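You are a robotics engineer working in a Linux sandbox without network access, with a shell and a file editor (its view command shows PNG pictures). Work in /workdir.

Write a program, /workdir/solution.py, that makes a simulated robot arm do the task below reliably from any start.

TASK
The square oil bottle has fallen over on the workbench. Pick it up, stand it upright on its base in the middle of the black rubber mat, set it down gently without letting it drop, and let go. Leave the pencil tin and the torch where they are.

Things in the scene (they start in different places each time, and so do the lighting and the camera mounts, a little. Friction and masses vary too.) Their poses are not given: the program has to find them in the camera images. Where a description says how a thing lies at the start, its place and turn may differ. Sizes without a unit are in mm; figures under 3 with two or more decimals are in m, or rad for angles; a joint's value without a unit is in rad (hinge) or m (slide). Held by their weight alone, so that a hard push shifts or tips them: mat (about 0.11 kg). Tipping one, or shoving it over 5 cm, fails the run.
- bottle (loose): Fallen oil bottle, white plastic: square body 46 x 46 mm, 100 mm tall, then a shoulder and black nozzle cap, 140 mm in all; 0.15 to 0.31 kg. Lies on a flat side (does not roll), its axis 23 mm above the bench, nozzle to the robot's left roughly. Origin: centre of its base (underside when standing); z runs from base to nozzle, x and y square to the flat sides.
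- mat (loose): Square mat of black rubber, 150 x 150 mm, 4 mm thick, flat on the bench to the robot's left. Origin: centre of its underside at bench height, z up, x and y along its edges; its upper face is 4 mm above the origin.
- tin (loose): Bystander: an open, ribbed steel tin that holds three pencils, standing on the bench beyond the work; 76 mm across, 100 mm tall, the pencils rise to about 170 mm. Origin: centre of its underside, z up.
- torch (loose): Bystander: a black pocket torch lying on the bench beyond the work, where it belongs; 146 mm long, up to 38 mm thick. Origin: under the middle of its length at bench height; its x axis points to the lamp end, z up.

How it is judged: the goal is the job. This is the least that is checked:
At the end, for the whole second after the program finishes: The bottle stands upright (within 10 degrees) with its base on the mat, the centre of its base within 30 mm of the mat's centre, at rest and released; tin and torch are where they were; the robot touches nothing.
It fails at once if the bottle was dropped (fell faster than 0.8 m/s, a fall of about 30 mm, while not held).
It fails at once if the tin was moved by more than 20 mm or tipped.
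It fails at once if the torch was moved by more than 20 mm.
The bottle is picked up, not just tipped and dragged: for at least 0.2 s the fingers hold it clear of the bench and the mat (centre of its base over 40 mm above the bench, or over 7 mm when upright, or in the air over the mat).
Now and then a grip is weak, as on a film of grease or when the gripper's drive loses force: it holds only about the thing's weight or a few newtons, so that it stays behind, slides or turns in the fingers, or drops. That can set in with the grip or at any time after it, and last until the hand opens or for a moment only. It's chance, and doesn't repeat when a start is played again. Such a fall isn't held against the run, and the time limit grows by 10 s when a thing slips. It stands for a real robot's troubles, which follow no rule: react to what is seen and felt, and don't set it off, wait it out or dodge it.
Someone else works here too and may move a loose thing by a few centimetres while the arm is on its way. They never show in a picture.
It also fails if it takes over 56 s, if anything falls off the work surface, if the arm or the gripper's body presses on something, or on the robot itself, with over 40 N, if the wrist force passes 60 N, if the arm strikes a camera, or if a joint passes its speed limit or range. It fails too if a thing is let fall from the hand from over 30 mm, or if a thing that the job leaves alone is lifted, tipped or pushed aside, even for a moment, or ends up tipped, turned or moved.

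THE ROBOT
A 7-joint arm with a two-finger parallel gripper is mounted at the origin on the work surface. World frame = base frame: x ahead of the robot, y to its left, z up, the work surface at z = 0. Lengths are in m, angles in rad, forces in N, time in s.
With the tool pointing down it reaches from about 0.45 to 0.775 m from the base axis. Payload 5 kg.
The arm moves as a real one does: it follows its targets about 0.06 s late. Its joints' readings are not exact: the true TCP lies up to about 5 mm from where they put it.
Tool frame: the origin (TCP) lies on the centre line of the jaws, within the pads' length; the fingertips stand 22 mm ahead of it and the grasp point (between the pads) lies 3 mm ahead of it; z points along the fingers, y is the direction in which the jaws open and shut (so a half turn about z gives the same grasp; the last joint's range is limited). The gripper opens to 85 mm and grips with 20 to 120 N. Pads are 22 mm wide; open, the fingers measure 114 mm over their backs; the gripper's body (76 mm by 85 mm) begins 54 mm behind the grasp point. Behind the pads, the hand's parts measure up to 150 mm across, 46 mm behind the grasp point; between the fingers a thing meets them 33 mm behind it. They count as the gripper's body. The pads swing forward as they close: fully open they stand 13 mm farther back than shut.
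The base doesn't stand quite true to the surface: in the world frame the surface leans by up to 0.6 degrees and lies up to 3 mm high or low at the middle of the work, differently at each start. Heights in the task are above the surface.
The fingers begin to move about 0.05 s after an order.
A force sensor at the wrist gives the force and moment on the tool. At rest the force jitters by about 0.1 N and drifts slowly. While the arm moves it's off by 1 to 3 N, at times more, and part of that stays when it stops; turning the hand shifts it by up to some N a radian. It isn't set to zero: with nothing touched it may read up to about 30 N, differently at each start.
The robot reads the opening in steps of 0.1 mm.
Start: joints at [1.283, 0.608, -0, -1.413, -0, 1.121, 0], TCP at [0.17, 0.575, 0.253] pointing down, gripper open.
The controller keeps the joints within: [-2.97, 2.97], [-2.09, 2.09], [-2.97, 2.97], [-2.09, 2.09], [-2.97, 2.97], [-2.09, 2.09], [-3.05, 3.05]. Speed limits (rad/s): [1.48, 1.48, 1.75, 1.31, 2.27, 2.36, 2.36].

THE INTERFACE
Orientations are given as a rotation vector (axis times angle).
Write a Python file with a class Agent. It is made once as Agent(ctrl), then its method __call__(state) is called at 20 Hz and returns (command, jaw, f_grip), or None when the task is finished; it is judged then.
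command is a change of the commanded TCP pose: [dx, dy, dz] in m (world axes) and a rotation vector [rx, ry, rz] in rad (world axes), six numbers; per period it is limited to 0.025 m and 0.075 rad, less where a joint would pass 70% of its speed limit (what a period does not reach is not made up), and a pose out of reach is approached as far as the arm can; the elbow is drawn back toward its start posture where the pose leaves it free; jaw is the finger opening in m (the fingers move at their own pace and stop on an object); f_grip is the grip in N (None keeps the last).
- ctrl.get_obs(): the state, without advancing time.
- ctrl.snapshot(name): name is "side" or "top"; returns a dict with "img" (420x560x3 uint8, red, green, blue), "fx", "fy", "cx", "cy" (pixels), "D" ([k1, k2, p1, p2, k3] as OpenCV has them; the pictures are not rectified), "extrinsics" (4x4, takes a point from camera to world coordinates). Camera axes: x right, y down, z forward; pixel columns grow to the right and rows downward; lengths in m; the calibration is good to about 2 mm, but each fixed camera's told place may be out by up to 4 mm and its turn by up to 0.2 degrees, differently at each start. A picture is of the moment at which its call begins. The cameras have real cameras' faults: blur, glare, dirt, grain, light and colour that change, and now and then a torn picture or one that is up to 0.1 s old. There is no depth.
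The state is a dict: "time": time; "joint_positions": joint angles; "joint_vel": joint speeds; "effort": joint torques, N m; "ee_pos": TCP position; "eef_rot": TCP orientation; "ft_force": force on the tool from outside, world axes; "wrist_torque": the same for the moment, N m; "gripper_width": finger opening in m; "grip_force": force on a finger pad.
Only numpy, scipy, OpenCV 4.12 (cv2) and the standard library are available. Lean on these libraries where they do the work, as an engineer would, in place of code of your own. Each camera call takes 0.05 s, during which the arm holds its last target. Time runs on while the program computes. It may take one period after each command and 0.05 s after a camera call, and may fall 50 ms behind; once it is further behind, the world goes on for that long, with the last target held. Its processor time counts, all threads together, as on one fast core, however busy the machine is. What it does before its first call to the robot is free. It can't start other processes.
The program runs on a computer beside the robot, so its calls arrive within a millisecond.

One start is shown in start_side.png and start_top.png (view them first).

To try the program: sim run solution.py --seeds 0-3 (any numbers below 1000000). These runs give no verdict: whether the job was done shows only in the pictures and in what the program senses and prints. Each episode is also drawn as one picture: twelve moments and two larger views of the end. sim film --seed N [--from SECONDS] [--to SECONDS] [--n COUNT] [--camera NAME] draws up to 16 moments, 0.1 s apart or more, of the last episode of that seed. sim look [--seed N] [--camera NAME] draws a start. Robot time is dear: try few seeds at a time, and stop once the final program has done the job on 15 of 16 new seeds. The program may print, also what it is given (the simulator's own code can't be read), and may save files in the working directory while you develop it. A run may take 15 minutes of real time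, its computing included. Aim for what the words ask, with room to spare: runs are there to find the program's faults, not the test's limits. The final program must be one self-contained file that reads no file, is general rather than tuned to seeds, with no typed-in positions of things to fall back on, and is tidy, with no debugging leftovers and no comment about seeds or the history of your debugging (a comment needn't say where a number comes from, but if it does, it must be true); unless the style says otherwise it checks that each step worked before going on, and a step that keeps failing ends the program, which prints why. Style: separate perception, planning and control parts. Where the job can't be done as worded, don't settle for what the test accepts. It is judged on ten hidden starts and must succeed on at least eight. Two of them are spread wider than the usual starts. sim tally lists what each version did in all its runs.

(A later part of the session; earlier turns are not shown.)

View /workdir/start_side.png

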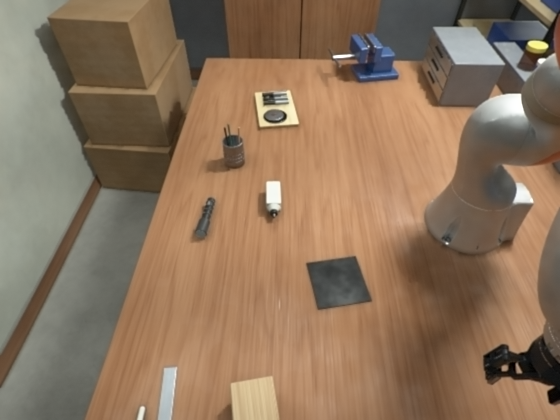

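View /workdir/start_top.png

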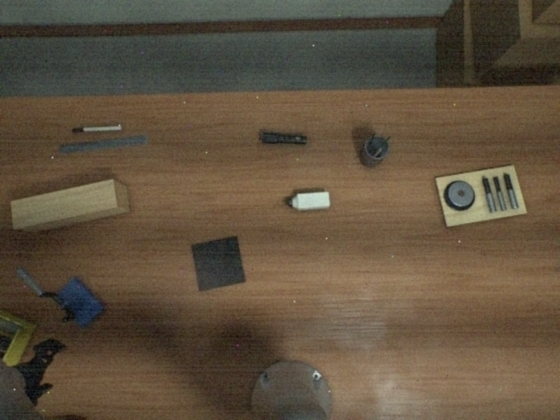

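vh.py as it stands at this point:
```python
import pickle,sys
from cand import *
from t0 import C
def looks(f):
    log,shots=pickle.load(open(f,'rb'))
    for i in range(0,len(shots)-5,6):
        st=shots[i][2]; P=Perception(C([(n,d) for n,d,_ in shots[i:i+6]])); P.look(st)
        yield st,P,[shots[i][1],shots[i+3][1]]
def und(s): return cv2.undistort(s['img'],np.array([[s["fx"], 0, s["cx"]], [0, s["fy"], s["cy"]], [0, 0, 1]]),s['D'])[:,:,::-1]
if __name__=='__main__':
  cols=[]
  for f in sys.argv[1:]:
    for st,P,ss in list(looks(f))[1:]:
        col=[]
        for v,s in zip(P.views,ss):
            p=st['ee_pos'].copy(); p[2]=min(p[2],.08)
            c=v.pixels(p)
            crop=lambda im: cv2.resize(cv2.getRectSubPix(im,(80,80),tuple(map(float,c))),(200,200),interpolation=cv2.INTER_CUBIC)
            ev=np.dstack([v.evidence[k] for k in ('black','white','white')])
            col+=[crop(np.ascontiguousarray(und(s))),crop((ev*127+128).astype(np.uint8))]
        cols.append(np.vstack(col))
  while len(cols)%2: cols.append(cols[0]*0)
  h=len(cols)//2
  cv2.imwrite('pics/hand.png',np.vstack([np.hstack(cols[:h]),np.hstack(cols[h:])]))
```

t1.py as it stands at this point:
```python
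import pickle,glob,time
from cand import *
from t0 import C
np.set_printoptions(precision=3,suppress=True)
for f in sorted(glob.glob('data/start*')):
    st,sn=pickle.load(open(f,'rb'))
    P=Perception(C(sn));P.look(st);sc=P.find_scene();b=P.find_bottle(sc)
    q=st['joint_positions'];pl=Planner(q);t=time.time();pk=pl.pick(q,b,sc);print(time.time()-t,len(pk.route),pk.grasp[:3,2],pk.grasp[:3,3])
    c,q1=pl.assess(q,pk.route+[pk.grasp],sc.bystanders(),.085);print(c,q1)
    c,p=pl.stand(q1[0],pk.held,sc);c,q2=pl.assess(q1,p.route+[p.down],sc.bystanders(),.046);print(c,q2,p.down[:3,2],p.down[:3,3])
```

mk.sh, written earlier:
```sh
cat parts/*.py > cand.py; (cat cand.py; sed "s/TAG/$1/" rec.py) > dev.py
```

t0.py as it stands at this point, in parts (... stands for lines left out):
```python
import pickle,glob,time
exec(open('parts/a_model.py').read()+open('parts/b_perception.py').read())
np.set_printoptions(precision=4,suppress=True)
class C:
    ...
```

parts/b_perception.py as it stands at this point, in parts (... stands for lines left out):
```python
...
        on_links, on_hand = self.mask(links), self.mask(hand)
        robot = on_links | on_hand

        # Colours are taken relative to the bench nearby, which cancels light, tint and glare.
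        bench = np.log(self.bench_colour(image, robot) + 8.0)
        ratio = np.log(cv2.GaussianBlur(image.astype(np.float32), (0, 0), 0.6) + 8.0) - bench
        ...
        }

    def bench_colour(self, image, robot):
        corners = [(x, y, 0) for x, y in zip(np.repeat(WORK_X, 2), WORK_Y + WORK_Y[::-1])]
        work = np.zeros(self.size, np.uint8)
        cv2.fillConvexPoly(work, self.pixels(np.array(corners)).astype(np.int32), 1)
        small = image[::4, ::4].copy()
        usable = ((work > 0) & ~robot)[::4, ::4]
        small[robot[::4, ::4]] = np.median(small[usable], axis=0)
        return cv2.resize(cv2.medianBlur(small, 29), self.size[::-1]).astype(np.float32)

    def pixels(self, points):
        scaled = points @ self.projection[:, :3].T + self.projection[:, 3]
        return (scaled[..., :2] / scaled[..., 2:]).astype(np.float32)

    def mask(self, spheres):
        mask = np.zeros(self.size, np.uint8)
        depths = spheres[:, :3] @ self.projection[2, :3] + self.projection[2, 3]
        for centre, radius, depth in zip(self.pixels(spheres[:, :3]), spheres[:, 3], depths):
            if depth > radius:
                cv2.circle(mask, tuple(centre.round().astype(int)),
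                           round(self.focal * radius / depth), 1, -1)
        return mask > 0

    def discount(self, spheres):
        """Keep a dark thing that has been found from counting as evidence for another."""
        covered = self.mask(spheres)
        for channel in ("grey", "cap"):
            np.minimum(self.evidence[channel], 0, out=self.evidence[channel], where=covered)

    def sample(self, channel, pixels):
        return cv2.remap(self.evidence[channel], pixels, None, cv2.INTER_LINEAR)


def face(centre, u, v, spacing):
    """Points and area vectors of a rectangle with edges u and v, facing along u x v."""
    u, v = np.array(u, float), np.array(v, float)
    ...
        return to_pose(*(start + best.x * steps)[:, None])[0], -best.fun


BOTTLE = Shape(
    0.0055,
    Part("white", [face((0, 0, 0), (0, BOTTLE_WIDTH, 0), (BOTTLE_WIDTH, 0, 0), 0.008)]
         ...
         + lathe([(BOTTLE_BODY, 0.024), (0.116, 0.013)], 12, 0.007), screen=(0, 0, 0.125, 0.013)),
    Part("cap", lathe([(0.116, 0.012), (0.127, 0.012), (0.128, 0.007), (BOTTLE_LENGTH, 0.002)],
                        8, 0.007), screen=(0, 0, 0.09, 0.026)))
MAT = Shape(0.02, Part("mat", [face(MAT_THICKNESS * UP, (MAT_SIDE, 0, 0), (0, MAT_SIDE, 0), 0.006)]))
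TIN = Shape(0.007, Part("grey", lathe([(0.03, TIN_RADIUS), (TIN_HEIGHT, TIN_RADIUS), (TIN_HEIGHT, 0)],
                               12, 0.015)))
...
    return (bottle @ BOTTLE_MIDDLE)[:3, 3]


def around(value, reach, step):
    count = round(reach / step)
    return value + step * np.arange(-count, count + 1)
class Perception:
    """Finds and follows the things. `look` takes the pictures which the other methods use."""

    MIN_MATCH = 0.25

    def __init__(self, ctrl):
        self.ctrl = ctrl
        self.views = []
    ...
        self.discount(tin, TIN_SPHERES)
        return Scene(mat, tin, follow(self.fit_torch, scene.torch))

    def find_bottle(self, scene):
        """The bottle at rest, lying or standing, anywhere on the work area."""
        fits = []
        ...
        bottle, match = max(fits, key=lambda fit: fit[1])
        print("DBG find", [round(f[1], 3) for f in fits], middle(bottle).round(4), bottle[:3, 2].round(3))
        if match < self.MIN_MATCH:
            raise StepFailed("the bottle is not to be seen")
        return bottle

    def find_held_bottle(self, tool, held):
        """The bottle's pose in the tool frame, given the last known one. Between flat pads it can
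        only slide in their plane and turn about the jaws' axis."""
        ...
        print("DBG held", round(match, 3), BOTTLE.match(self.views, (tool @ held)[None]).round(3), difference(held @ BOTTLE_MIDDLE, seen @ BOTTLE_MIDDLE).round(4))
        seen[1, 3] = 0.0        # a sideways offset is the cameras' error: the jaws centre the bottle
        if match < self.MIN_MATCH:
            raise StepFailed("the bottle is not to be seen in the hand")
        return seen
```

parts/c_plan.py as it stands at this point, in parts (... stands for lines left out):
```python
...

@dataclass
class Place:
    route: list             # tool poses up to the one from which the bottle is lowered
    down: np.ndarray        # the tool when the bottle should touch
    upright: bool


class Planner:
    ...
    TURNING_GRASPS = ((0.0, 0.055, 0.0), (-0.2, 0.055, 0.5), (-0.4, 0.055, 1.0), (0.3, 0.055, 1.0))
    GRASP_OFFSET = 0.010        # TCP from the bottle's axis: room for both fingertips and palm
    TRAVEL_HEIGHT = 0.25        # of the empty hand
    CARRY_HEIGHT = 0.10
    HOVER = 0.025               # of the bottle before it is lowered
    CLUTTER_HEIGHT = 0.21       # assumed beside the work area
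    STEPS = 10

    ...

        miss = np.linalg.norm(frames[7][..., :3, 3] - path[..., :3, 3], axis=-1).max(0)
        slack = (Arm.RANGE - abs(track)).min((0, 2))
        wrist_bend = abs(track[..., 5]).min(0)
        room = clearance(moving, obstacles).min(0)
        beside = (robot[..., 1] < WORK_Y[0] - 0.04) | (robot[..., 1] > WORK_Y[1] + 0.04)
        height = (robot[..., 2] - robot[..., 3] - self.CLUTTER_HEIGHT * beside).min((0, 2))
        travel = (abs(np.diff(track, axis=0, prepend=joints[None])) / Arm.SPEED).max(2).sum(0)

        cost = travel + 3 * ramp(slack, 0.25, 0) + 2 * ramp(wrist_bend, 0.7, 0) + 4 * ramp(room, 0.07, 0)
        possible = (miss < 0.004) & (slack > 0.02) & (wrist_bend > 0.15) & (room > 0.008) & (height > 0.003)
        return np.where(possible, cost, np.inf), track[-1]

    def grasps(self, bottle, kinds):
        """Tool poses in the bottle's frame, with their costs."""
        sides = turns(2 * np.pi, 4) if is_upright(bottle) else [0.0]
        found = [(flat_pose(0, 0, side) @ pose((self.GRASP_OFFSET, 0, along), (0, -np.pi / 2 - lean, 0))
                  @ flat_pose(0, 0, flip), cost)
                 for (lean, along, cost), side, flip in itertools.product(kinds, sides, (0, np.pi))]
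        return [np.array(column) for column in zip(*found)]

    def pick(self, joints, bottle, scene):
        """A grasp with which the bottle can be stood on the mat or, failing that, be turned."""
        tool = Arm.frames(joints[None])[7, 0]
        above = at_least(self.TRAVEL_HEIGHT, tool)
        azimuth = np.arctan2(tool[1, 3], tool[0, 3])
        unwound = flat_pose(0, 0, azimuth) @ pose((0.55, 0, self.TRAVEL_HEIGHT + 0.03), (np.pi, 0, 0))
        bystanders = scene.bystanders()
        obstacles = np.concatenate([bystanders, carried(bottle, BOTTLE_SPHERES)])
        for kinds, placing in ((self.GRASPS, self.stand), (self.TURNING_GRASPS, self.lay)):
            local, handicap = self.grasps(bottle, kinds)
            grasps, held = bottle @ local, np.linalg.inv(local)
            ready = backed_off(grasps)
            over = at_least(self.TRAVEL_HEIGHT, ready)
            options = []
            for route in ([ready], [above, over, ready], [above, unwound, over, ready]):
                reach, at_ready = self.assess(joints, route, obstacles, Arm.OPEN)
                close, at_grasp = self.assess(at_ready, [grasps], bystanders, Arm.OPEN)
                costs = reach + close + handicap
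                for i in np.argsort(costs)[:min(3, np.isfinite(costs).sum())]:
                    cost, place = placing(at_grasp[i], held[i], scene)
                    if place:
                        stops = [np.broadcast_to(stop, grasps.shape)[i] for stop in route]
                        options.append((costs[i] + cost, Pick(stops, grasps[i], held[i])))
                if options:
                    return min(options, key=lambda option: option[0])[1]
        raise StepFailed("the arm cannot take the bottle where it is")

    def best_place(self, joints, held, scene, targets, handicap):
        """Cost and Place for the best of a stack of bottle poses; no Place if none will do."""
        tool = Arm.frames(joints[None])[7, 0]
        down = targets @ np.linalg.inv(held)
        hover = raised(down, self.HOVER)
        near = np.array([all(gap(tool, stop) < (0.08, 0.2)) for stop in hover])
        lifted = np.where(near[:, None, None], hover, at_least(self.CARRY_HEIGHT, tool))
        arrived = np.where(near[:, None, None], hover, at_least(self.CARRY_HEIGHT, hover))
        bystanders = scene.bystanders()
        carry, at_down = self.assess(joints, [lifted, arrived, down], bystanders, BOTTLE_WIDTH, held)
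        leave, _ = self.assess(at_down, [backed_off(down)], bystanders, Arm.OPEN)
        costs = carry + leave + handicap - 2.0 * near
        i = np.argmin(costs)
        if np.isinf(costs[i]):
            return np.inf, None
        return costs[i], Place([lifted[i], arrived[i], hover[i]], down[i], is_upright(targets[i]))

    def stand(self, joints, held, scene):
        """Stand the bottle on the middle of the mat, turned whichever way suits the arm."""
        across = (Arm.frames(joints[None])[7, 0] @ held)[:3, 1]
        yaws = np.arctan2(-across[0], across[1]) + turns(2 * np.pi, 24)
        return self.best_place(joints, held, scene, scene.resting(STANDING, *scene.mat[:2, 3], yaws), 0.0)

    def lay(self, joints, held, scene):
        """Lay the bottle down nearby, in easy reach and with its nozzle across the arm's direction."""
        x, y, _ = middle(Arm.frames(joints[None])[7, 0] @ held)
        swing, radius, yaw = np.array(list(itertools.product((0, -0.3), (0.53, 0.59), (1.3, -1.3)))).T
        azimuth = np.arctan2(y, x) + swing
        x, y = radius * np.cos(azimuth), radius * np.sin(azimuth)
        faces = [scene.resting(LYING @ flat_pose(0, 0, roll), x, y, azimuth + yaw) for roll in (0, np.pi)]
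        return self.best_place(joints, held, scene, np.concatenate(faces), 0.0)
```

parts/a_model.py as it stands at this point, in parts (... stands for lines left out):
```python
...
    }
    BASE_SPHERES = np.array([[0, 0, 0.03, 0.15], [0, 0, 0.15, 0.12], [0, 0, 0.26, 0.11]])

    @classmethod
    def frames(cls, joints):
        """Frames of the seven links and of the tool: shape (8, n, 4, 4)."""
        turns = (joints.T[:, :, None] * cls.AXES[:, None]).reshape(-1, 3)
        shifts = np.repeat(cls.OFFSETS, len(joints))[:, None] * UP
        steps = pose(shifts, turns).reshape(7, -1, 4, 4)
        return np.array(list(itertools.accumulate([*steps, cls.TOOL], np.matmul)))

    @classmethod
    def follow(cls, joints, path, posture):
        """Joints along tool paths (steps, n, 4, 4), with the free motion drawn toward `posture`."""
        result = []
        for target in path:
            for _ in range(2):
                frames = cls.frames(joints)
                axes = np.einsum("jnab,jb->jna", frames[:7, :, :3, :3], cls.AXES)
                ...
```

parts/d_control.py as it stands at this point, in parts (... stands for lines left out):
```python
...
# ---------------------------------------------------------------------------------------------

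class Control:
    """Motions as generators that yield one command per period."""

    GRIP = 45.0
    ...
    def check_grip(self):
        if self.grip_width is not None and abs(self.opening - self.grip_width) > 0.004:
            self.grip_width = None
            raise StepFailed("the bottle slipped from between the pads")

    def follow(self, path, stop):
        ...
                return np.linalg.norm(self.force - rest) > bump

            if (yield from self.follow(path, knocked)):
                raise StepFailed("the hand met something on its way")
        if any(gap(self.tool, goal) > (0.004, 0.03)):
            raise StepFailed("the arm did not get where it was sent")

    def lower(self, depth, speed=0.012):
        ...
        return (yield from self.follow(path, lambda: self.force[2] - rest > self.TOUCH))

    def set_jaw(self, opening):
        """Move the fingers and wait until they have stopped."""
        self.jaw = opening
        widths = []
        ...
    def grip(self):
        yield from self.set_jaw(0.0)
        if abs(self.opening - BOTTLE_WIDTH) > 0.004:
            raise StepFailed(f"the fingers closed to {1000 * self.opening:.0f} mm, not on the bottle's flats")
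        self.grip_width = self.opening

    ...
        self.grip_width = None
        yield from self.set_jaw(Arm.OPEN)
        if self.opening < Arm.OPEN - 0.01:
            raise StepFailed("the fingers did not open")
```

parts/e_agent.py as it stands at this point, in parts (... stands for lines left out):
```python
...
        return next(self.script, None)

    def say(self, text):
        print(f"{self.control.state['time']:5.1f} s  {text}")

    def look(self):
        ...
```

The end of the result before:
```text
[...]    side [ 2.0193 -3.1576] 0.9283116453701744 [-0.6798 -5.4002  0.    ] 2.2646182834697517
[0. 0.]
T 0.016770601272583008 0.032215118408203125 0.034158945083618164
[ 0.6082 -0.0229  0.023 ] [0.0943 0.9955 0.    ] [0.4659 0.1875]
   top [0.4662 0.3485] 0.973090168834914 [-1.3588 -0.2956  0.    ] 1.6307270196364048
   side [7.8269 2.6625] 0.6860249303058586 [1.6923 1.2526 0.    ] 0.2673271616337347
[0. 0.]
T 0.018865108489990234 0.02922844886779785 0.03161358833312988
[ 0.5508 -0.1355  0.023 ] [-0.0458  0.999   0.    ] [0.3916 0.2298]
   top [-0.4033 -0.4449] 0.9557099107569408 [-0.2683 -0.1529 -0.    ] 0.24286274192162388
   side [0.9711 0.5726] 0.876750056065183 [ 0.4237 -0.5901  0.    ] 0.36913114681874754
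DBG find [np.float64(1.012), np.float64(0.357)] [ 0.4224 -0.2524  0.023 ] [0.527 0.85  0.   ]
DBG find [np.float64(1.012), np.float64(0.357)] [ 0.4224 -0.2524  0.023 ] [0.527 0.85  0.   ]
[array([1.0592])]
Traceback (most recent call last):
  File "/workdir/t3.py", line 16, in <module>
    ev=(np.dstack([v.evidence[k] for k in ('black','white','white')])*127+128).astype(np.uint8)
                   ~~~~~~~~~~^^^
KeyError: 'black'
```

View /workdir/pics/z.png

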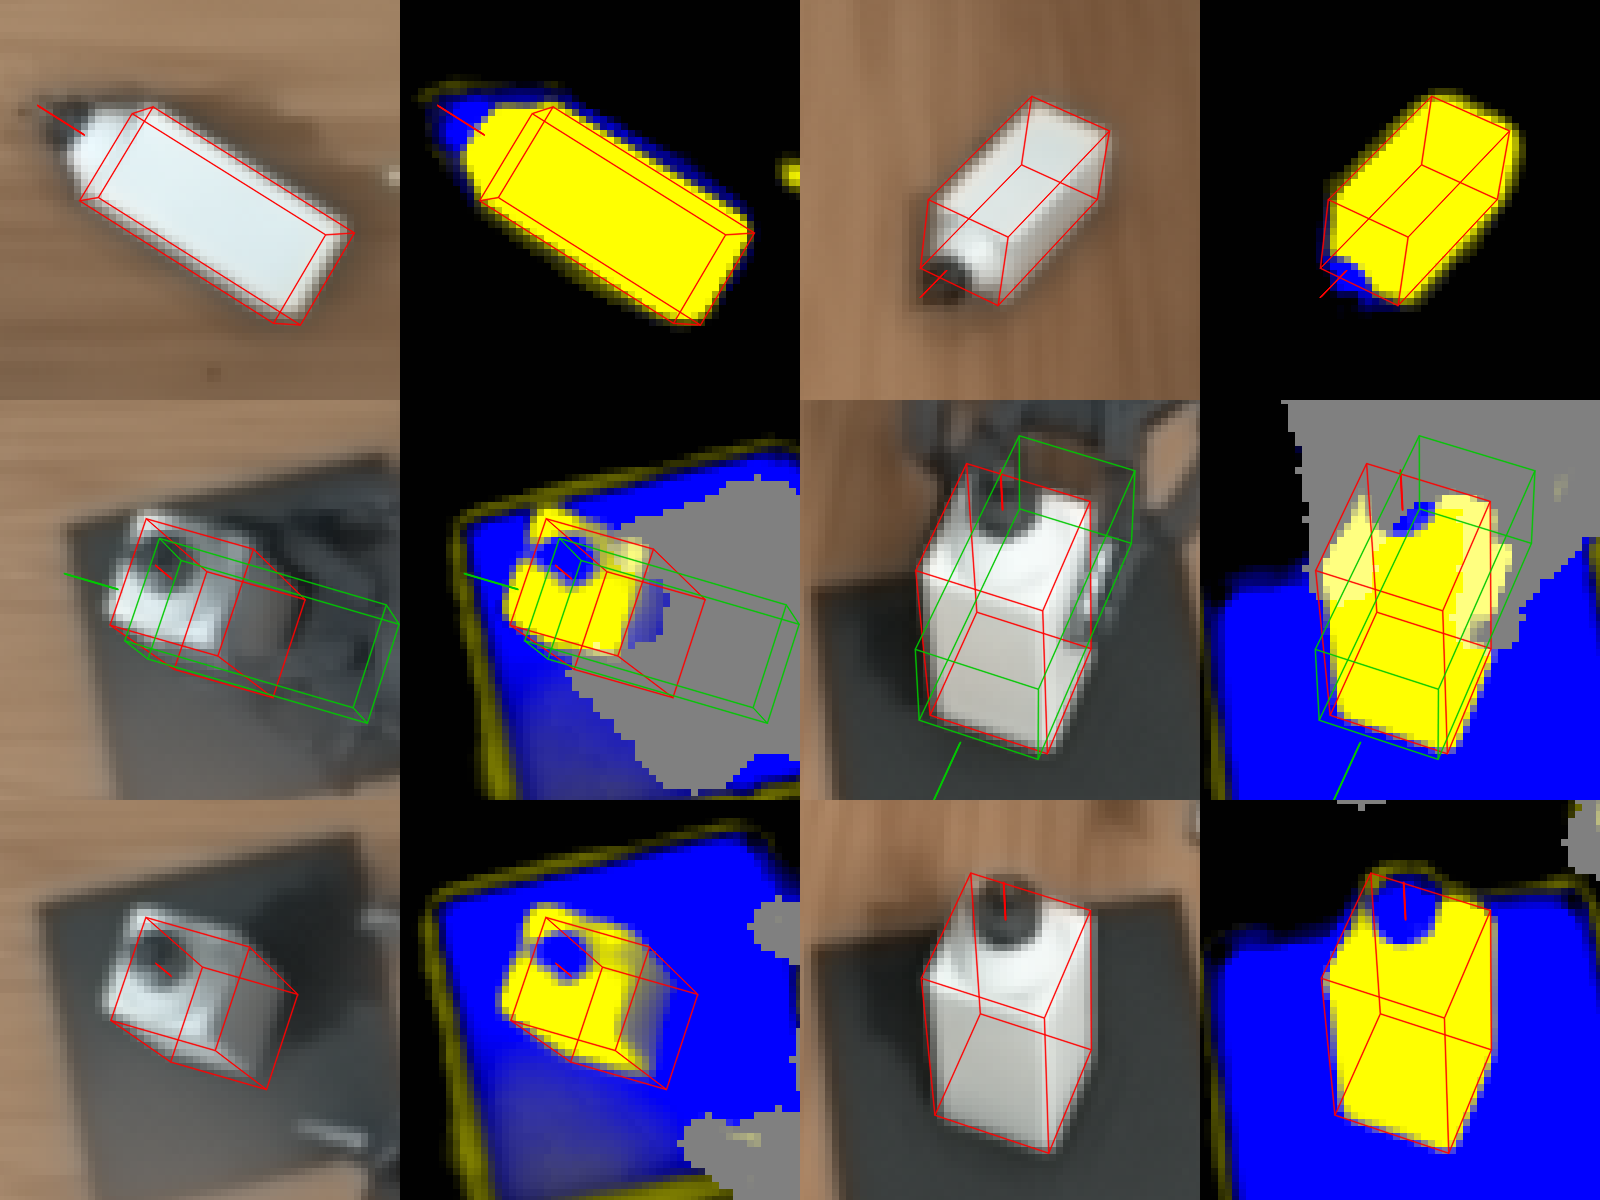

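```bash
cd /workdir; python3 - <<'E'
p='parts/b_perception.py'; s=open(p).read()
a=s.index('        # Colours are taken'); b=s.index('    def pixels(self')
s=s[:a]+'''        corners = [(x, y, 0) for x, y in zip(np.repeat(WORK_X, 2), WORK_Y + WORK_Y[::-1])]
        work = np.zeros(self.size, np.uint8)
        cv2.fillConvexPoly(work, self.pixels(np.array(corners)).astype(np.int32), 1)
        work = (work > 0) & ~robot

        # Colours are taken relative to the bench nearby, which cancels light, tint and glare.
        small = image[::4, ::4].copy()
        small[robot[::4, ::4]] = np.median(small[work[::4, ::4]], axis=0)
        bench = np.log(cv2.resize(cv2.medianBlur(small, 29), self.size[::-1]) + np.float32(8))
        ratio = np.log(cv2.GaussianBlur(image.astype(np.float32), (0, 0), 0.6) + 8) - bench
        red, blue = ratio[..., 0], ratio[..., 2]
        colourless = ramp((blue - red) / np.maximum(bench[..., 0] - bench[..., 2], 0.25), 0.1, 0.45)
        bright = np.minimum(colourless, ramp(blue, 0.0, 0.5))
        black = np.minimum(colourless, ramp(-red, 0.15, 0.6))

        # Grey that is lighter than the mat may be a shaded face of the bottle: it counts neither way.
        dark = blue[work & (black > 0.5)]
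        mat_level = np.median(dark) if dark.size else -0.5
        white = np.minimum(colourless, ramp(blue - mat_level, 0.1, 0.4)) + bright - 1
        # Where the background is black too, the cap still shows as a hole or notch in the white.
        disc = cv2.getStructuringElement(cv2.MORPH_ELLIPSE, (13, 13))
        notch = cv2.morphologyEx(bright, cv2.MORPH_BLACKHAT, disc)
        cap = 2 * np.maximum(black, ramp(-red, 0.4, 0.9)) - 1
        self.evidence = {
            "white": np.where(on_hand, np.maximum(white, 0), white) * ~on_links,
            "cap": 1.5 * np.where(on_hand, -bright, cap) * ~on_links,
            "mat": (2 * black - 1 + bright) * ~robot,
            "grey": (2 * np.minimum(colourless, 1 - bright) - 1) * ~robot,
        }
        self.cap_notch = 2.5 * notch * ~on_links

'''+s[b:]
s=s.replace('''        for channel in ("grey", "cap"):
            np.minimum(self.evidence[channel], 0, out=self.evidence[channel], where=covered)
''','''        for channel in ("grey", "cap"):
            np.minimum(self.evidence[channel], 0, out=self.evidence[channel], where=covered)
''')
s=s.replace('''        self.cap_notch = 2.5 * notch * ~on_links
''','').replace('''            "mat": (2''','''            "notch": 2.5 * notch * ~on_links,
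            "mat": (2''')
a=s.index('BOTTLE = Shape('); b=s.index('MAT = Shape(')
s=s[:a]+'''BODY_FACES = ([face((0, 0, 0), (0, BOTTLE_WIDTH, 0), (BOTTLE_WIDTH, 0, 0), 0.008)]
              + lathe([(0, BOTTLE_WIDTH / 2), (BOTTLE_BODY, BOTTLE_WIDTH / 2)], 4, 0.008)
              + lathe([(BOTTLE_BODY, 0.024), (0.116, 0.013)], 12, 0.007))
CAP_FACES = lathe([(0.116, 0.012), (0.127, 0.012), (0.128, 0.007), (BOTTLE_LENGTH, 0.002)], 8, 0.007)
BOTTLE = Shape(0.0055, Part("white", BODY_FACES, screen=(0, 0, 0.125, 0.013)),
               Part("cap", CAP_FACES, screen=(0, 0, 0.09, 0.026)),
               Part("notch", CAP_FACES, screen=(0, 0, 0.09, 0.026)))
'''+s[b:]
a=s.index('    def find_bottle'); b=s.index('    def find_held_bottle')
s=s[:a]+'''    def fit_bottle(self, scene, attitude, x, y, reach, yaws):
        return BOTTLE.fit(self.views, lambda *place: scene.resting(attitude, *place),
                          around(x, reach, 0.01), around(y, reach, 0.01), yaws)

    def find_bottle(self, scene, expected=None):
        """The bottle at rest, lying or standing, or None if it is not seen well enough. A partial
        view will do if it shows the bottle about where, and as, it is expected."""
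        square = turns(np.pi / 2, 6)
        bottle, match = max(
            (self.fit_bottle(scene, attitude, *self.peak("white", height, BOTTLE_WIDTH), 0.03, yaws)
             for attitude, height, yaws in ((LYING, 0.035, turns(2 * np.pi, 20)), (STANDING, 0.07, square))),
            key=lambda fit: fit[1])
        print("DBG find", round(match, 3), middle(bottle).round(4), bottle[:3, 2].round(3))
        if expected is not None:
            heading = np.arctan2(expected[1, 2], expected[0, 2])
            attitude, yaws = (STANDING, square) if is_upright(expected) else (LYING, around(heading, 0.6, 0.2))
            near, near_match = self.fit_bottle(scene, attitude, *middle(expected)[:2], 0.06, yaws)
            print("DBG near", round(near_match, 3), middle(near).round(4), near[:3, 2].round(3))
            if near_match > max(self.MIN_MATCH, match - 0.05):
                return near
        return bottle if match > self.CLEAR_MATCH else None

'''+s[b:]
s=s.replace("    MIN_MATCH = 0.25\n","    MIN_MATCH = 0.2\n    CLEAR_MATCH = 0.6\n")
s=s.replace("def find_bottle(self, scene, expected=None):","def find_bottle(self, scene, expected=None, enough=CLEAR_MATCH):").replace("if match > self.CLEAR_MATCH else None","if match > enough else None")
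open(p,'w').write(s)

p='parts/c_plan.py'; s=open(p).read()
s=s.replace('''    route: list             # tool poses up to the one from which the bottle is lowered
    down: np.ndarray        # the tool when the bottle should touch
    upright: bool
''','''    route: list             # tool poses up to the one from which the bottle is lowered
    down: np.ndarray        # the tool when the bottle should touch
    bottle: np.ndarray
''')
s=s.replace('''    CARRY_HEIGHT = 0.10
    HOVER = 0.025               # of the bottle before it is lowered
''','''    CARRY_HEIGHT = 0.105
    HOVER = 0.045               # of the bottle before it is lowered: more than it can slide unnoticed
''')
s=s.replace("        wrist_bend = abs(track[..., 5]).min(0)\n","")
s=s.replace('''        travel = (abs(np.diff(track, axis=0, prepend=joints[None])) / Arm.SPEED).max(2).sum(0)
''','''        strides = (abs(np.diff(track, axis=0, prepend=joints[None])) / Arm.SPEED).max(2)
''')
s=s.replace('''        cost = travel + 3 * ramp(slack, 0.25, 0) + 2 * ramp(wrist_bend, 0.7, 0) + 4 * ramp(room, 0.07, 0)
        possible = (miss < 0.004) & (slack > 0.02) & (wrist_bend > 0.15) & (room > 0.008) & (height > 0.003)
''','''        cost = strides.sum(0) + 5 * strides.max(0) + 3 * ramp(slack, 0.25, 0) + 4 * ramp(room, 0.07, 0)
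        possible = (miss < 0.004) & (slack > 0.02) & (room > 0.008) & (height > 0.003)
''')
a=s.index('    def grasps(self')
s=s[:a]+'''    def grasps(self, bottle, kinds):
        """Stacks of tool poses, of the bottle's poses in the tool frame, and of costs."""
        sides = turns(2 * np.pi, 4) if is_upright(bottle) else [0.0]
        found = []
        for (lean, along, cost), side, flip in itertools.product(kinds, sides, (0, np.pi)):
            local = pose((self.GRASP_OFFSET, 0, along), (0, -np.pi / 2 - lean, 0)) @ flat_pose(0, 0, flip)
            found.append((bottle @ flat_pose(0, 0, side) @ local, np.linalg.inv(local), cost))
        return [np.array(column) for column in zip(*found)]

    def pick(self, joints, bottle, scene):
        """A grasp with which the bottle can be stood on the mat or, failing that, be laid better."""
        tool = Arm.tool(joints)
        above = at_least(self.TRAVEL_HEIGHT, tool)
        azimuth = np.arctan2(tool[1, 3], tool[0, 3])
        unwound = flat_pose(0, 0, azimuth) @ pose((0.55, 0, self.TRAVEL_HEIGHT), (np.pi, 0, 0))
        bystanders = scene.bystanders()
        obstacles = np.concatenate([bystanders, carried(bottle, BOTTLE_SPHERES)])
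        for kinds, placing in ((self.GRASPS, self.stand), (self.TURNING_GRASPS, self.lay)):
            grasps, held, handicap = self.grasps(bottle, kinds)
            ready = backed_off(grasps)
            over = at_least(self.TRAVEL_HEIGHT, ready)
            options = []
            for route in ([ready], [above, over, ready], [above, unwound, over, ready]):
                reach, at_ready = self.assess(joints, route, obstacles, Arm.OPEN)
                close, at_grasp = self.assess(at_ready, [grasps], bystanders, Arm.OPEN)
                costs = reach + close + handicap
                for i in np.argsort(costs)[:min(4, np.isfinite(costs).sum())]:
                    cost, place = placing(at_grasp[i], held[i], scene)
                    if place:
                        stops = [np.broadcast_to(stop, grasps.shape)[i] for stop in route]
                        options.append((costs[i] + cost, Pick(stops, grasps[i], held[i])))
                if options:
                    return min(options, key=lambda option: option[0])[1]
        raise StepFailed("the arm cannot take the bottle where it is")

    def place(self, joints, held, scene):
        """How to stand the held bottle on the mat or, failing that, lay it down for a new grasp."""
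        place = self.stand(joints, held, scene)[1] or self.lay(joints, held, scene)[1]
        if place is None:
            raise StepFailed("the arm cannot set the bottle down as it is held")
        return place

    def best_place(self, joints, held, scene, targets):
        """Cost and Place for the best of a stack of bottle poses; no Place if none will do."""
        down = targets @ np.linalg.inv(held)
        hover = at_least(self.CARRY_HEIGHT, raised(down, self.HOVER))
        lifted = at_least(hover[:, 2, 3], np.broadcast_to(Arm.tool(joints), hover.shape))
        bystanders = scene.bystanders()
        carry, at_down = self.assess(joints, [lifted, hover, down], bystanders, BOTTLE_WIDTH, held)
        leave, _ = self.assess(at_down, [backed_off(down)], bystanders, Arm.OPEN)
        costs = carry + leave
        i = np.argmin(costs)
        return costs[i], Place([lifted[i], hover[i]], down[i], targets[i]) if np.isfinite(costs[i]) else None

    def stand(self, joints, held, scene):
        """Stand the bottle on the middle of the mat, turned whichever way suits the arm."""
        across = (Arm.tool(joints) @ held)[:3, 1]
        yaws = np.arctan2(-across[0], across[1]) + turns(2 * np.pi, 24)
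        return self.best_place(joints, held, scene, scene.resting(STANDING, *scene.mat[:2, 3], yaws))

    def lay(self, joints, held, scene):
        """Lay the bottle down nearby, in easy reach and with its nozzle across the arm's direction."""
        x, y, _ = middle(Arm.tool(joints) @ held)
        swing, radius, yaw = np.array(list(itertools.product((0, -0.3, 0.3), (0.53, 0.59), (1.3, -1.3)))).T
        azimuth = np.clip(np.arctan2(y, x) + swing, -0.5, 0.5)
        x, y = radius * np.cos(azimuth), radius * np.sin(azimuth)
        faces = [scene.resting(LYING @ flat_pose(0, 0, roll), x, y, azimuth + yaw) for roll in (0, np.pi)]
        return self.best_place(joints, held, scene, np.concatenate(faces))


'''
open(p,'w').write(s)

p='parts/a_model.py'; s=open(p).read()
s=s.replace('''    @classmethod
    def follow(''','''    @classmethod
    def tool(cls, joints):
        """The tool's pose for a single set of joints."""
        return cls.frames(joints[None])[7, 0]

    @classmethod
    def follow(''')
open(p,'w').write(s)
E
cat > parts/d_control.py <<'E'
# ---------------------------------------------------------------------------------------------
# Control
# ---------------------------------------------------------------------------------------------

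class Control:
    """Motions as generators that yield one command per period."""

    GRIP = 45.0
    JOINT_SHARE = 0.55          # of the joints' speed limits
    BUMP = 15.0                 # change of wrist force that stops a move in free space
    TOUCH = 4.5                 # change of wrist force that counts as contact in a slow move

    def __init__(self, ctrl, posture):
        self.ctrl = ctrl
        self.posture = posture
        self.jaw = Arm.OPEN
        self.grip_width = None  # the opening at which the bottle was gripped

    @property
    def state(self):
        return self.ctrl.get_obs()

    @property
    def joints(self):
        return np.array(self.state["joint_positions"])

    @property
    def tool(self):
        state = self.state
        return pose(state["ee_pos"], state["eef_rot"])

    @property
    def force(self):
        return np.array(self.state["ft_force"])

    @property
    def opening(self):
        return self.state["gripper_width"]

    @property
    def holds_something(self):
        return self.jaw == 0 and self.opening > 0.004 and self.state["grip_force"] > 0.2

    def step(self, change=(0,) * 6):
        yield np.array(change, float), self.jaw, self.GRIP

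    def settle(self):
        for count in range(12):
            before = self.tool
            yield from self.step()
            if count >= 2 and all(gap(before, self.tool) < (0.0002, 0.001)):
                return

    def slipped(self):
        return self.grip_width is not None and abs(self.opening - self.grip_width) > 0.004

    def follow(self, path, limit):
        """Send a path, one pose per period. Stops short if the wrist force changes by more than
        `limit`, and returns whether it did; fails if the grip is lost."""
        rest, contact = self.force, False
        for start, end in zip(path, path[1:]):
            yield from self.step(difference(start, end))
            contact = np.linalg.norm(self.force - rest) > limit
            if contact:
                yield from self.step(difference(end, self.tool))    # take back the target's lead
            if contact or self.slipped():
                break
        yield from self.settle()
        if self.slipped():
            raise StepFailed("the bottle slipped from between the pads")
        return contact

    def move(self, goal):
        """Go to a pose through free space, on a smooth speed profile."""
        for _ in range(3):
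            start = self.tool
            distance, angle = gap(start, goal)
            if distance < 0.0015 and angle < 0.008:
                return
            samples = tool_path(start, goal, np.linspace(0, 1, 11))
            track = Arm.follow(self.joints[None], samples, self.posture)
            joint_time = 10 * np.max(abs(np.diff(track, axis=0)) / Arm.SPEED) / self.JOINT_SHARE
            duration = max(np.pi / 2 * max(joint_time, distance / 0.4, angle / 1.1), 2.6 * np.sqrt(distance))
            phase = np.linspace(0, np.pi, int(duration / PERIOD) + 3)
            path = tool_path(start, goal, (1 - np.cos(phase)) / 2)[:, 0]
            if (yield from self.follow(path, self.BUMP)):
                raise StepFailed("the hand met something on its way")
        if any(gap(self.tool, goal) > (0.004, 0.03)):
            raise StepFailed("the arm did not get where it was sent")

    def creep(self, goal, speed):
        """Go slowly toward a pose until something is touched. Returns whether it was."""
        start = self.tool
        count = int(gap(start, goal)[0] / speed / PERIOD) + 2
        return (yield from self.follow(tool_path(start, goal, np.linspace(0, 1, count))[:, 0], self.TOUCH))

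    def set_jaw(self, opening):
        """Move the fingers and wait until they have stopped."""
        self.jaw, self.grip_width = opening, None
        widths = []
        while len(widths) < 40 and (len(widths) < 6 or np.ptp(widths[-3:]) > 0.0003):
            yield from self.step()
            widths.append(self.opening)

    def grip(self):
        yield from self.set_jaw(0.0)
        if abs(self.opening - BOTTLE_WIDTH) > 0.004:
            raise StepFailed(f"the fingers closed to {1000 * self.opening:.0f} mm, not on the bottle's flats")
        if self.state["grip_force"] < self.GRIP / 4:
            raise StepFailed(f"the fingers grip with only {self.state['grip_force']:.0f} N")
        self.grip_width = self.opening

    def release(self):
        yield from self.set_jaw(Arm.OPEN)
        if self.opening < Arm.OPEN - 0.01:
            raise StepFailed("the fingers did not open")


E
cat > parts/e_agent.py <<'E'
# ---------------------------------------------------------------------------------------------
# The job
# ---------------------------------------------------------------------------------------------

class Agent:
    ATTEMPTS = 5
    CENTRED = 0.018             # of the standing bottle from the mat's middle, as seen
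    OVERTRAVEL = 0.012          # how far past the expected height a touch is felt for

    def __init__(self, ctrl):
        self.home = np.array(ctrl.get_obs()["joint_positions"])
        self.perception = Perception(ctrl)
        self.planner = Planner(self.home)
        self.control = Control(ctrl, self.home)
        self.scene = None
        self.bottle = None      # where the bottle last was at rest
        self.held = None        # its pose in the tool frame while it is off the ground
        self.script = self.run()

    def __call__(self, state):
        return next(self.script, None)

    def say(self, text):
        print(f"{self.control.state['time']:5.1f} s  {text}")

    def run(self):
        try:
            yield from self.survey()
            for _ in range(self.ATTEMPTS):
                try:
                    yield from self.pick()
                    yield from self.place()
                except StepFailed as failure:
                    self.say(f"starting over: {failure}")
                    yield from self.ground()
                yield from self.withdraw()
                yield from self.survey()
                offset = np.linalg.norm((self.bottle - self.scene.mat)[:2, 3])
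                if is_upright(self.bottle) and offset < self.CENTRED:
                    self.say(f"done: the bottle stands {1000 * offset:.0f} mm from the mat's middle")
                    return
            raise StepFailed(f"the bottle does not stand on the mat after {self.ATTEMPTS} attempts")
        except StepFailed as failure:
            self.say(f"giving up: {failure}")

    def look(self):
        self.perception.look(self.control.state)
        self.scene = (self.perception.find_scene() if self.scene is None
                      else self.perception.follow_scene(self.scene))
        print("DBG scene", self.scene.mat[:2, 3].round(4), self.scene.tin[:2, 3].round(4), self.scene.torch[:2, 3].round(4))

    def survey(self):
        """Find the bottle; take the arm out of the pictures if that fails from where it is."""
        self.look()
        self.bottle = self.perception.find_bottle(self.scene, self.bottle)
        if self.bottle is None:
            yield from self.control.move(at_least(Planner.TRAVEL_HEIGHT, self.control.tool))
            yield from self.control.move(Arm.tool(self.home))
            self.look()
            self.bottle = self.perception.find_bottle(self.scene, enough=Perception.MIN_MATCH)
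        if self.bottle is None:
            raise StepFailed("the bottle is not to be seen")
        x, y, _ = middle(self.bottle)
        self.say(f"the bottle {'stands' if is_upright(self.bottle) else 'lies'} at ({x:.3f}, {y:.3f})")

    def pick(self):
        """Go to the bottle, make sure it is still there, and grip it."""
        control = self.control
        for _ in range(4):
            planned_for = self.bottle
            pick = self.planner.pick(control.joints, planned_for, self.scene)
            for stop in pick.route:
                yield from control.move(stop)
            yield from self.survey()
            if same_place(planned_for, self.bottle) and all(gap(control.tool, pick.route[-1]) < 0.02):
                break
        else:
            raise StepFailed("the bottle does not stay in one place")
        if not is_upright(self.bottle):
            yield from control.move(raised(pick.grasp, 0.04))
        if (yield from control.creep(pick.grasp, 0.03)) and gap(control.tool, pick.grasp)[0] > 0.008:
            raise StepFailed("the fingers met something before they were round the bottle")
        yield from control.grip()
        self.held = np.linalg.inv(control.tool) @ pick.grasp @ pick.held

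    def held_as_thought(self):
        """Look, and check that the bottle has not slid or turned in the fingers."""
        self.look()
        seen = self.perception.find_held_bottle(self.control.tool, self.held)
        shift, angle = gap(self.held @ BOTTLE_MIDDLE, seen @ BOTTLE_MIDDLE)
        if shift < 0.011 and angle < 0.09:
            return True
        self.say(f"the bottle has moved in the fingers by {1000 * shift:.0f} mm and {np.degrees(angle):.0f} degrees")
        self.held = seen
        return False

    def place(self):
        """Carry the bottle to its place and lower it until it is felt, or seen, to rest there."""
        control = self.control
        for _ in range(5):
            place, mat = self.planner.place(control.joints, self.held, self.scene), self.scene.mat
            for stop in place.route:
                yield from control.move(stop)
            if not self.held_as_thought():
                continue
            if is_upright(place.bottle) and np.linalg.norm((self.scene.mat - mat)[:2, 3]) > 0.006:
                self.say("the mat has moved")
                continue
            touched = ((yield from control.creep(raised(place.down, self.OVERTRAVEL), 0.03))
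                       or (yield from control.creep(raised(place.down, -self.OVERTRAVEL), 0.01)))
            self.say(f"DBG touched {touched} {control.tool[2, 3] - place.down[2, 3]:.4f}")
            self.held_as_thought()
            self.bottle = control.tool @ self.held
            error = difference(place.bottle @ BOTTLE_MIDDLE, self.bottle @ BOTTLE_MIDDLE)
            if np.linalg.norm(error[3:]) < 0.14 and (touched or error[2] < 0.004):
                self.held = None
                return
        raise StepFailed("the bottle does not keep still in the fingers")

    def ground(self):
        """After a failure, lower whatever is still in the fingers, so that it will not fall."""
        control = self.control
        if self.held is not None:
            yield from control.set_jaw(0.0)
            if control.holds_something:
                tool = control.tool
                lowest = carried(tool, Arm.hand_spheres(control.opening)) @ [0, 0, 1, -1]
                yield from control.creep(raised(tool, 0.005 - lowest.min()), 0.025)
        self.held = None

    def withdraw(self):
        yield from self.control.release()
        tool = self.control.tool
        yield from self.control.move(backed_off(tool))
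E
python3 - <<'E'
p='/workdir/parts/b_perception.py'; s=open(p).read()
s=s.replace('''def around(value''','''def same_place(one, other):
    """Whether two sightings of the resting bottle agree well enough for one grasp to suit both."""
    shift, angle = gap(one @ BOTTLE_MIDDLE, other @ BOTTLE_MIDDLE)
    if is_upright(one) and is_upright(other):
        angle = abs((angle + np.pi / 4) % (np.pi / 2) - np.pi / 4)
    return shift < 0.007 and angle < 0.12


def around(value''')
open(p,'w').write(s)
E
sh mk.sh b; cat > t2.py <<'E'
import sys
from vh import *
np.set_printoptions(precision=3,suppress=True,linewidth=200)
for f in sys.argv[1:]:
    sc=None;held=None
    for st,P,ss in looks(f):
        print('t=%.1f'%st['time'])
        sc=P.find_scene() if sc is None else P.follow_scene(sc)
        tool=pose(st['ee_pos'],st['eef_rot'])
        if st['gripper_width']>.06:
            b=P.find_bottle(sc,enough=0); print('  ',[round(P.fit_bottle(sc,a,*middle(b)[:2],.04,y)[1],3) for a,y in ((LYING,turns(6.283,20)),(STANDING,turns(1.57,6)))]); tg=tool
        else:
            if held is None:
                g,h,_=Planner(None).grasps(b,Planner.GRASPS[:1]); held=h[np.argmin([gap(x,tg)[1] for x in g])]
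            P.find_held_bottle(tool,held)
E
python3 t2.py data/run_a_5.7288.pkl data/run_a_1.7100.pkl; python3 t0.py | grep -v DBG;  python3 t1.py
```

```text
t=0.0
DBG find 1.024 [ 0.422 -0.252  0.023] [0.529 0.849 0.   ]
   [np.float64(1.024), np.float64(0.373)]
t=5.2
DBG find 0.573 [ 0.42  -0.252  0.023] [0.543 0.84  0.   ]
   [np.float64(0.574), np.float64(0.325)]
t=7.8
DBG find 0.438 [ 0.422 -0.252  0.023] [0.507 0.862 0.   ]
   [np.float64(0.438), np.float64(0.248)]
t=8.6
DBG held 0.42 [0.418] [-0.    -0.     0.001 -0.     0.011  0.   ]
t=12.1
DBG held 0.318 [0.314] [-0.     0.     0.002  0.     0.001 -0.   ]
t=16.6
DBG held 0.472 [0.467] [-0.001 -0.    -0.002 -0.     0.003  0.   ]
t=20.3
DBG held 0.474 [0.468] [-0.001 -0.001 -0.001  0.     0.003  0.   ]
t=23.2
DBG held 0.436 [0.42] [-0.002 -0.002 -0.003  0.     0.025  0.   ]
t=27.1
DBG find 0.449 [0.618 0.278 0.059] [0. 0. 1.]
   [np.float64(0.111), np.float64(0.452)]
t=30.8
DBG find 0.411 [0.617 0.276 0.059] [0. 0. 1.]
   [np.float64(0.194), np.float64(0.411)]
t=0.0
DBG find 0.881 [ 0.533 -0.117  0.023] [-0.361  0.933  0.   ]
   [np.float64(0.88), np.float64(0.307)]
t=4.2
DBG find 0.48 [ 0.531 -0.12   0.023] [-0.332  0.943  0.   ]
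   [np.float64(0.48), np.float64(0.294)]
t=6.6
DBG find 0.333 [ 0.534 -0.117  0.023] [-0.366  0.931  0.   ]
   [np.float64(0.334), np.float64(0.181)]
t=7.3
DBG held 0.332 [0.321] [-0.002  0.    -0.002  0.    -0.     0.   ]
[0. 0.]
T 0.03276419639587402 0.028835296630859375 0.03471636772155762
[ 0.4523 -0.0976  0.023 ] [0.1201 0.9928 0.    ] [0.5505 0.1598]
   top [-0.6955 -0.9874] 1.061202216044214 [ 1.1305 -0.4777  0.    ] 0.7942376388453909
   side [2.6548 5.7245] 0.7833309646253438 [-1.4668  1.3741  0.    ] 0.28360376262260134
[0. 0.]
T 0.028271913528442383 0.028362035751342773 0.038514137268066406
[ 0.4751 -0.1521  0.023 ] [0.047  0.9989 0.    ] [0.6277 0.1878]
   top [-0.5701 -0.7873] 0.9793779286696644 [-0.387  -0.9654  0.    ] 0.630841914492181
   side [1.3417 1.5768] 0.860868510262661 [1.3341 5.7485 0.    ] 1.438590473625102
[0. 0.]
T 0.024352073669433594 0.02979588508605957 0.038086652755737305
[ 0.4224 -0.252   0.023 ] [0.527  0.8499 0.    ] [0.6172 0.2786]
   top [3.5025 0.3588] 0.840188252780388 [2.8872 0.0593 0.    ] 0.5335702451234899
   side [-3.8643 -0.7421] 0.9378633331035289 [-3.1326 -0.8457  0.    ] 1.018234567620077
[0. 0.]
T 0.02413010597229004 0.02942490577697754 0.03686881065368652
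[ 0.5335 -0.1168  0.023 ] [-0.3598  0.933   0.    ] [0.6368 0.307 ]
   top [-1.3053  0.8862] 1.0388063869849349 [-0.5649  3.4594 -0.    ] 1.6566232932155796
   side [ 2.0193 -3.1576] 0.9283116453701744 [-0.9413 -4.7381 -0.    ] 2.0603895541819472
[0. 0.]
T 0.021750450134277344 0.029975175857543945 0.04090452194213867
[ 0.6083 -0.0224  0.023 ] [0.094  0.9956 0.    ] [0.4659 0.1875]
   top [0.4662 0.3485] 0.973090168834914 [-1.3378 -0.1779  0.    ] 1.8591937799753437
   side [7.8269 2.6625] 0.6860249303058586 [1.7952 0.5505 0.    ] 1.255181245048475
[0. 0.]
T 0.022554397583007812 0.027461528778076172 0.03715968132019043
[ 0.5509 -0.1356  0.023 ] [-0.0495  0.9988  0.    ] [0.3916 0.2298]
   top [-0.4033 -0.4449] 0.9557099107569408 [-0.3829  0.1793  0.    ] 0.5257918997488469
   side [0.9711 0.5726] 0.876750056065183 [ 0.4287 -0.9187  0.    ] 0.5916208035142748
DBG find 0.908 [ 0.452 -0.098  0.023] [0.12  0.993 0.   ]
0.142012357711792 1 [-0.049 -0.405 -0.913] [ 0.453 -0.093  0.033]
[2.266] [[ 0.289  0.833 -0.308 -1.914 -0.374  0.531 -1.048]]
[2.602] [[-0.516  1.273  0.538 -1.414  0.603  1.098 -2.364]] [-0.129  0.904 -0.408] [0.552 0.15  0.064]
DBG find 0.919 [ 0.475 -0.152  0.023] [0.047 0.999 0.   ]
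0.14096522331237793 1 [-0.019 -0.407 -0.913] [ 0.475 -0.147  0.033]
[1.642] [[ 0.339  0.906 -0.527 -1.869 -0.029  0.455  1.636]]
[2.442] [[ 0.9    1.312 -0.375 -1.167 -0.791  1.211 -0.82 ]] [ 0.419 -0.811 -0.408] [0.623 0.197 0.064]
DBG find 1.024 [ 0.422 -0.252  0.023] [0.527 0.85  0.   ]
0.14812517166137695 1 [-0.215 -0.347 -0.913] [ 0.425 -0.248  0.033]
[1.467] [[-0.073  0.877 -0.302 -1.79  -0.294  0.635 -1.049]]
[1.603] [[-0.613  1.479  0.985 -1.599  0.502  0.346 -2.151]] [ 0.264  0.874 -0.408] [0.614 0.269 0.064]
DBG find 0.878 [ 0.533 -0.117  0.023] [-0.36   0.933  0.   ]
0.1132357120513916 1 [ 0.106 -0.276 -0.955] [ 0.531 -0.11   0.033]
[1.39] [[ 0.098  0.832 -0.214 -1.811 -0.3    0.406 -1.707]]
[1.309] [[-0.411  1.427  0.757 -1.383  0.855  0.715 -2.389]] [ 0.148  0.944 -0.296] [0.635 0.297 0.066]
DBG find 0.949 [ 0.608 -0.022  0.023] [0.094 0.996 0.   ]
0.17183327674865723 3 [-0.038 -0.406 -0.913] [ 0.609 -0.017  0.033]
[1.783] [[ 0.289  1.028 -0.218 -1.386 -0.288  0.87  -1.112]]
[1.301] [[-0.572  1.216  0.573 -1.683  0.627  0.947 -2.478]] [-0.152  0.9   -0.408] [0.468 0.178 0.064]
DBG find 0.935 [ 0.551 -0.136  0.023] [-0.049  0.999  0.   ]
0.1102304458618164 1 [ 0.02  -0.407 -0.913] [ 0.551 -0.131  0.033]
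[3.031] [[ 0.173  0.92  -0.283 -1.671 -0.362  0.58  -1.315]]
[1.803] [[-0.332  1.193  0.473 -1.622  0.513  1.159 -2.523]] [-0.495  0.767 -0.408] [0.397 0.221 0.064]
```

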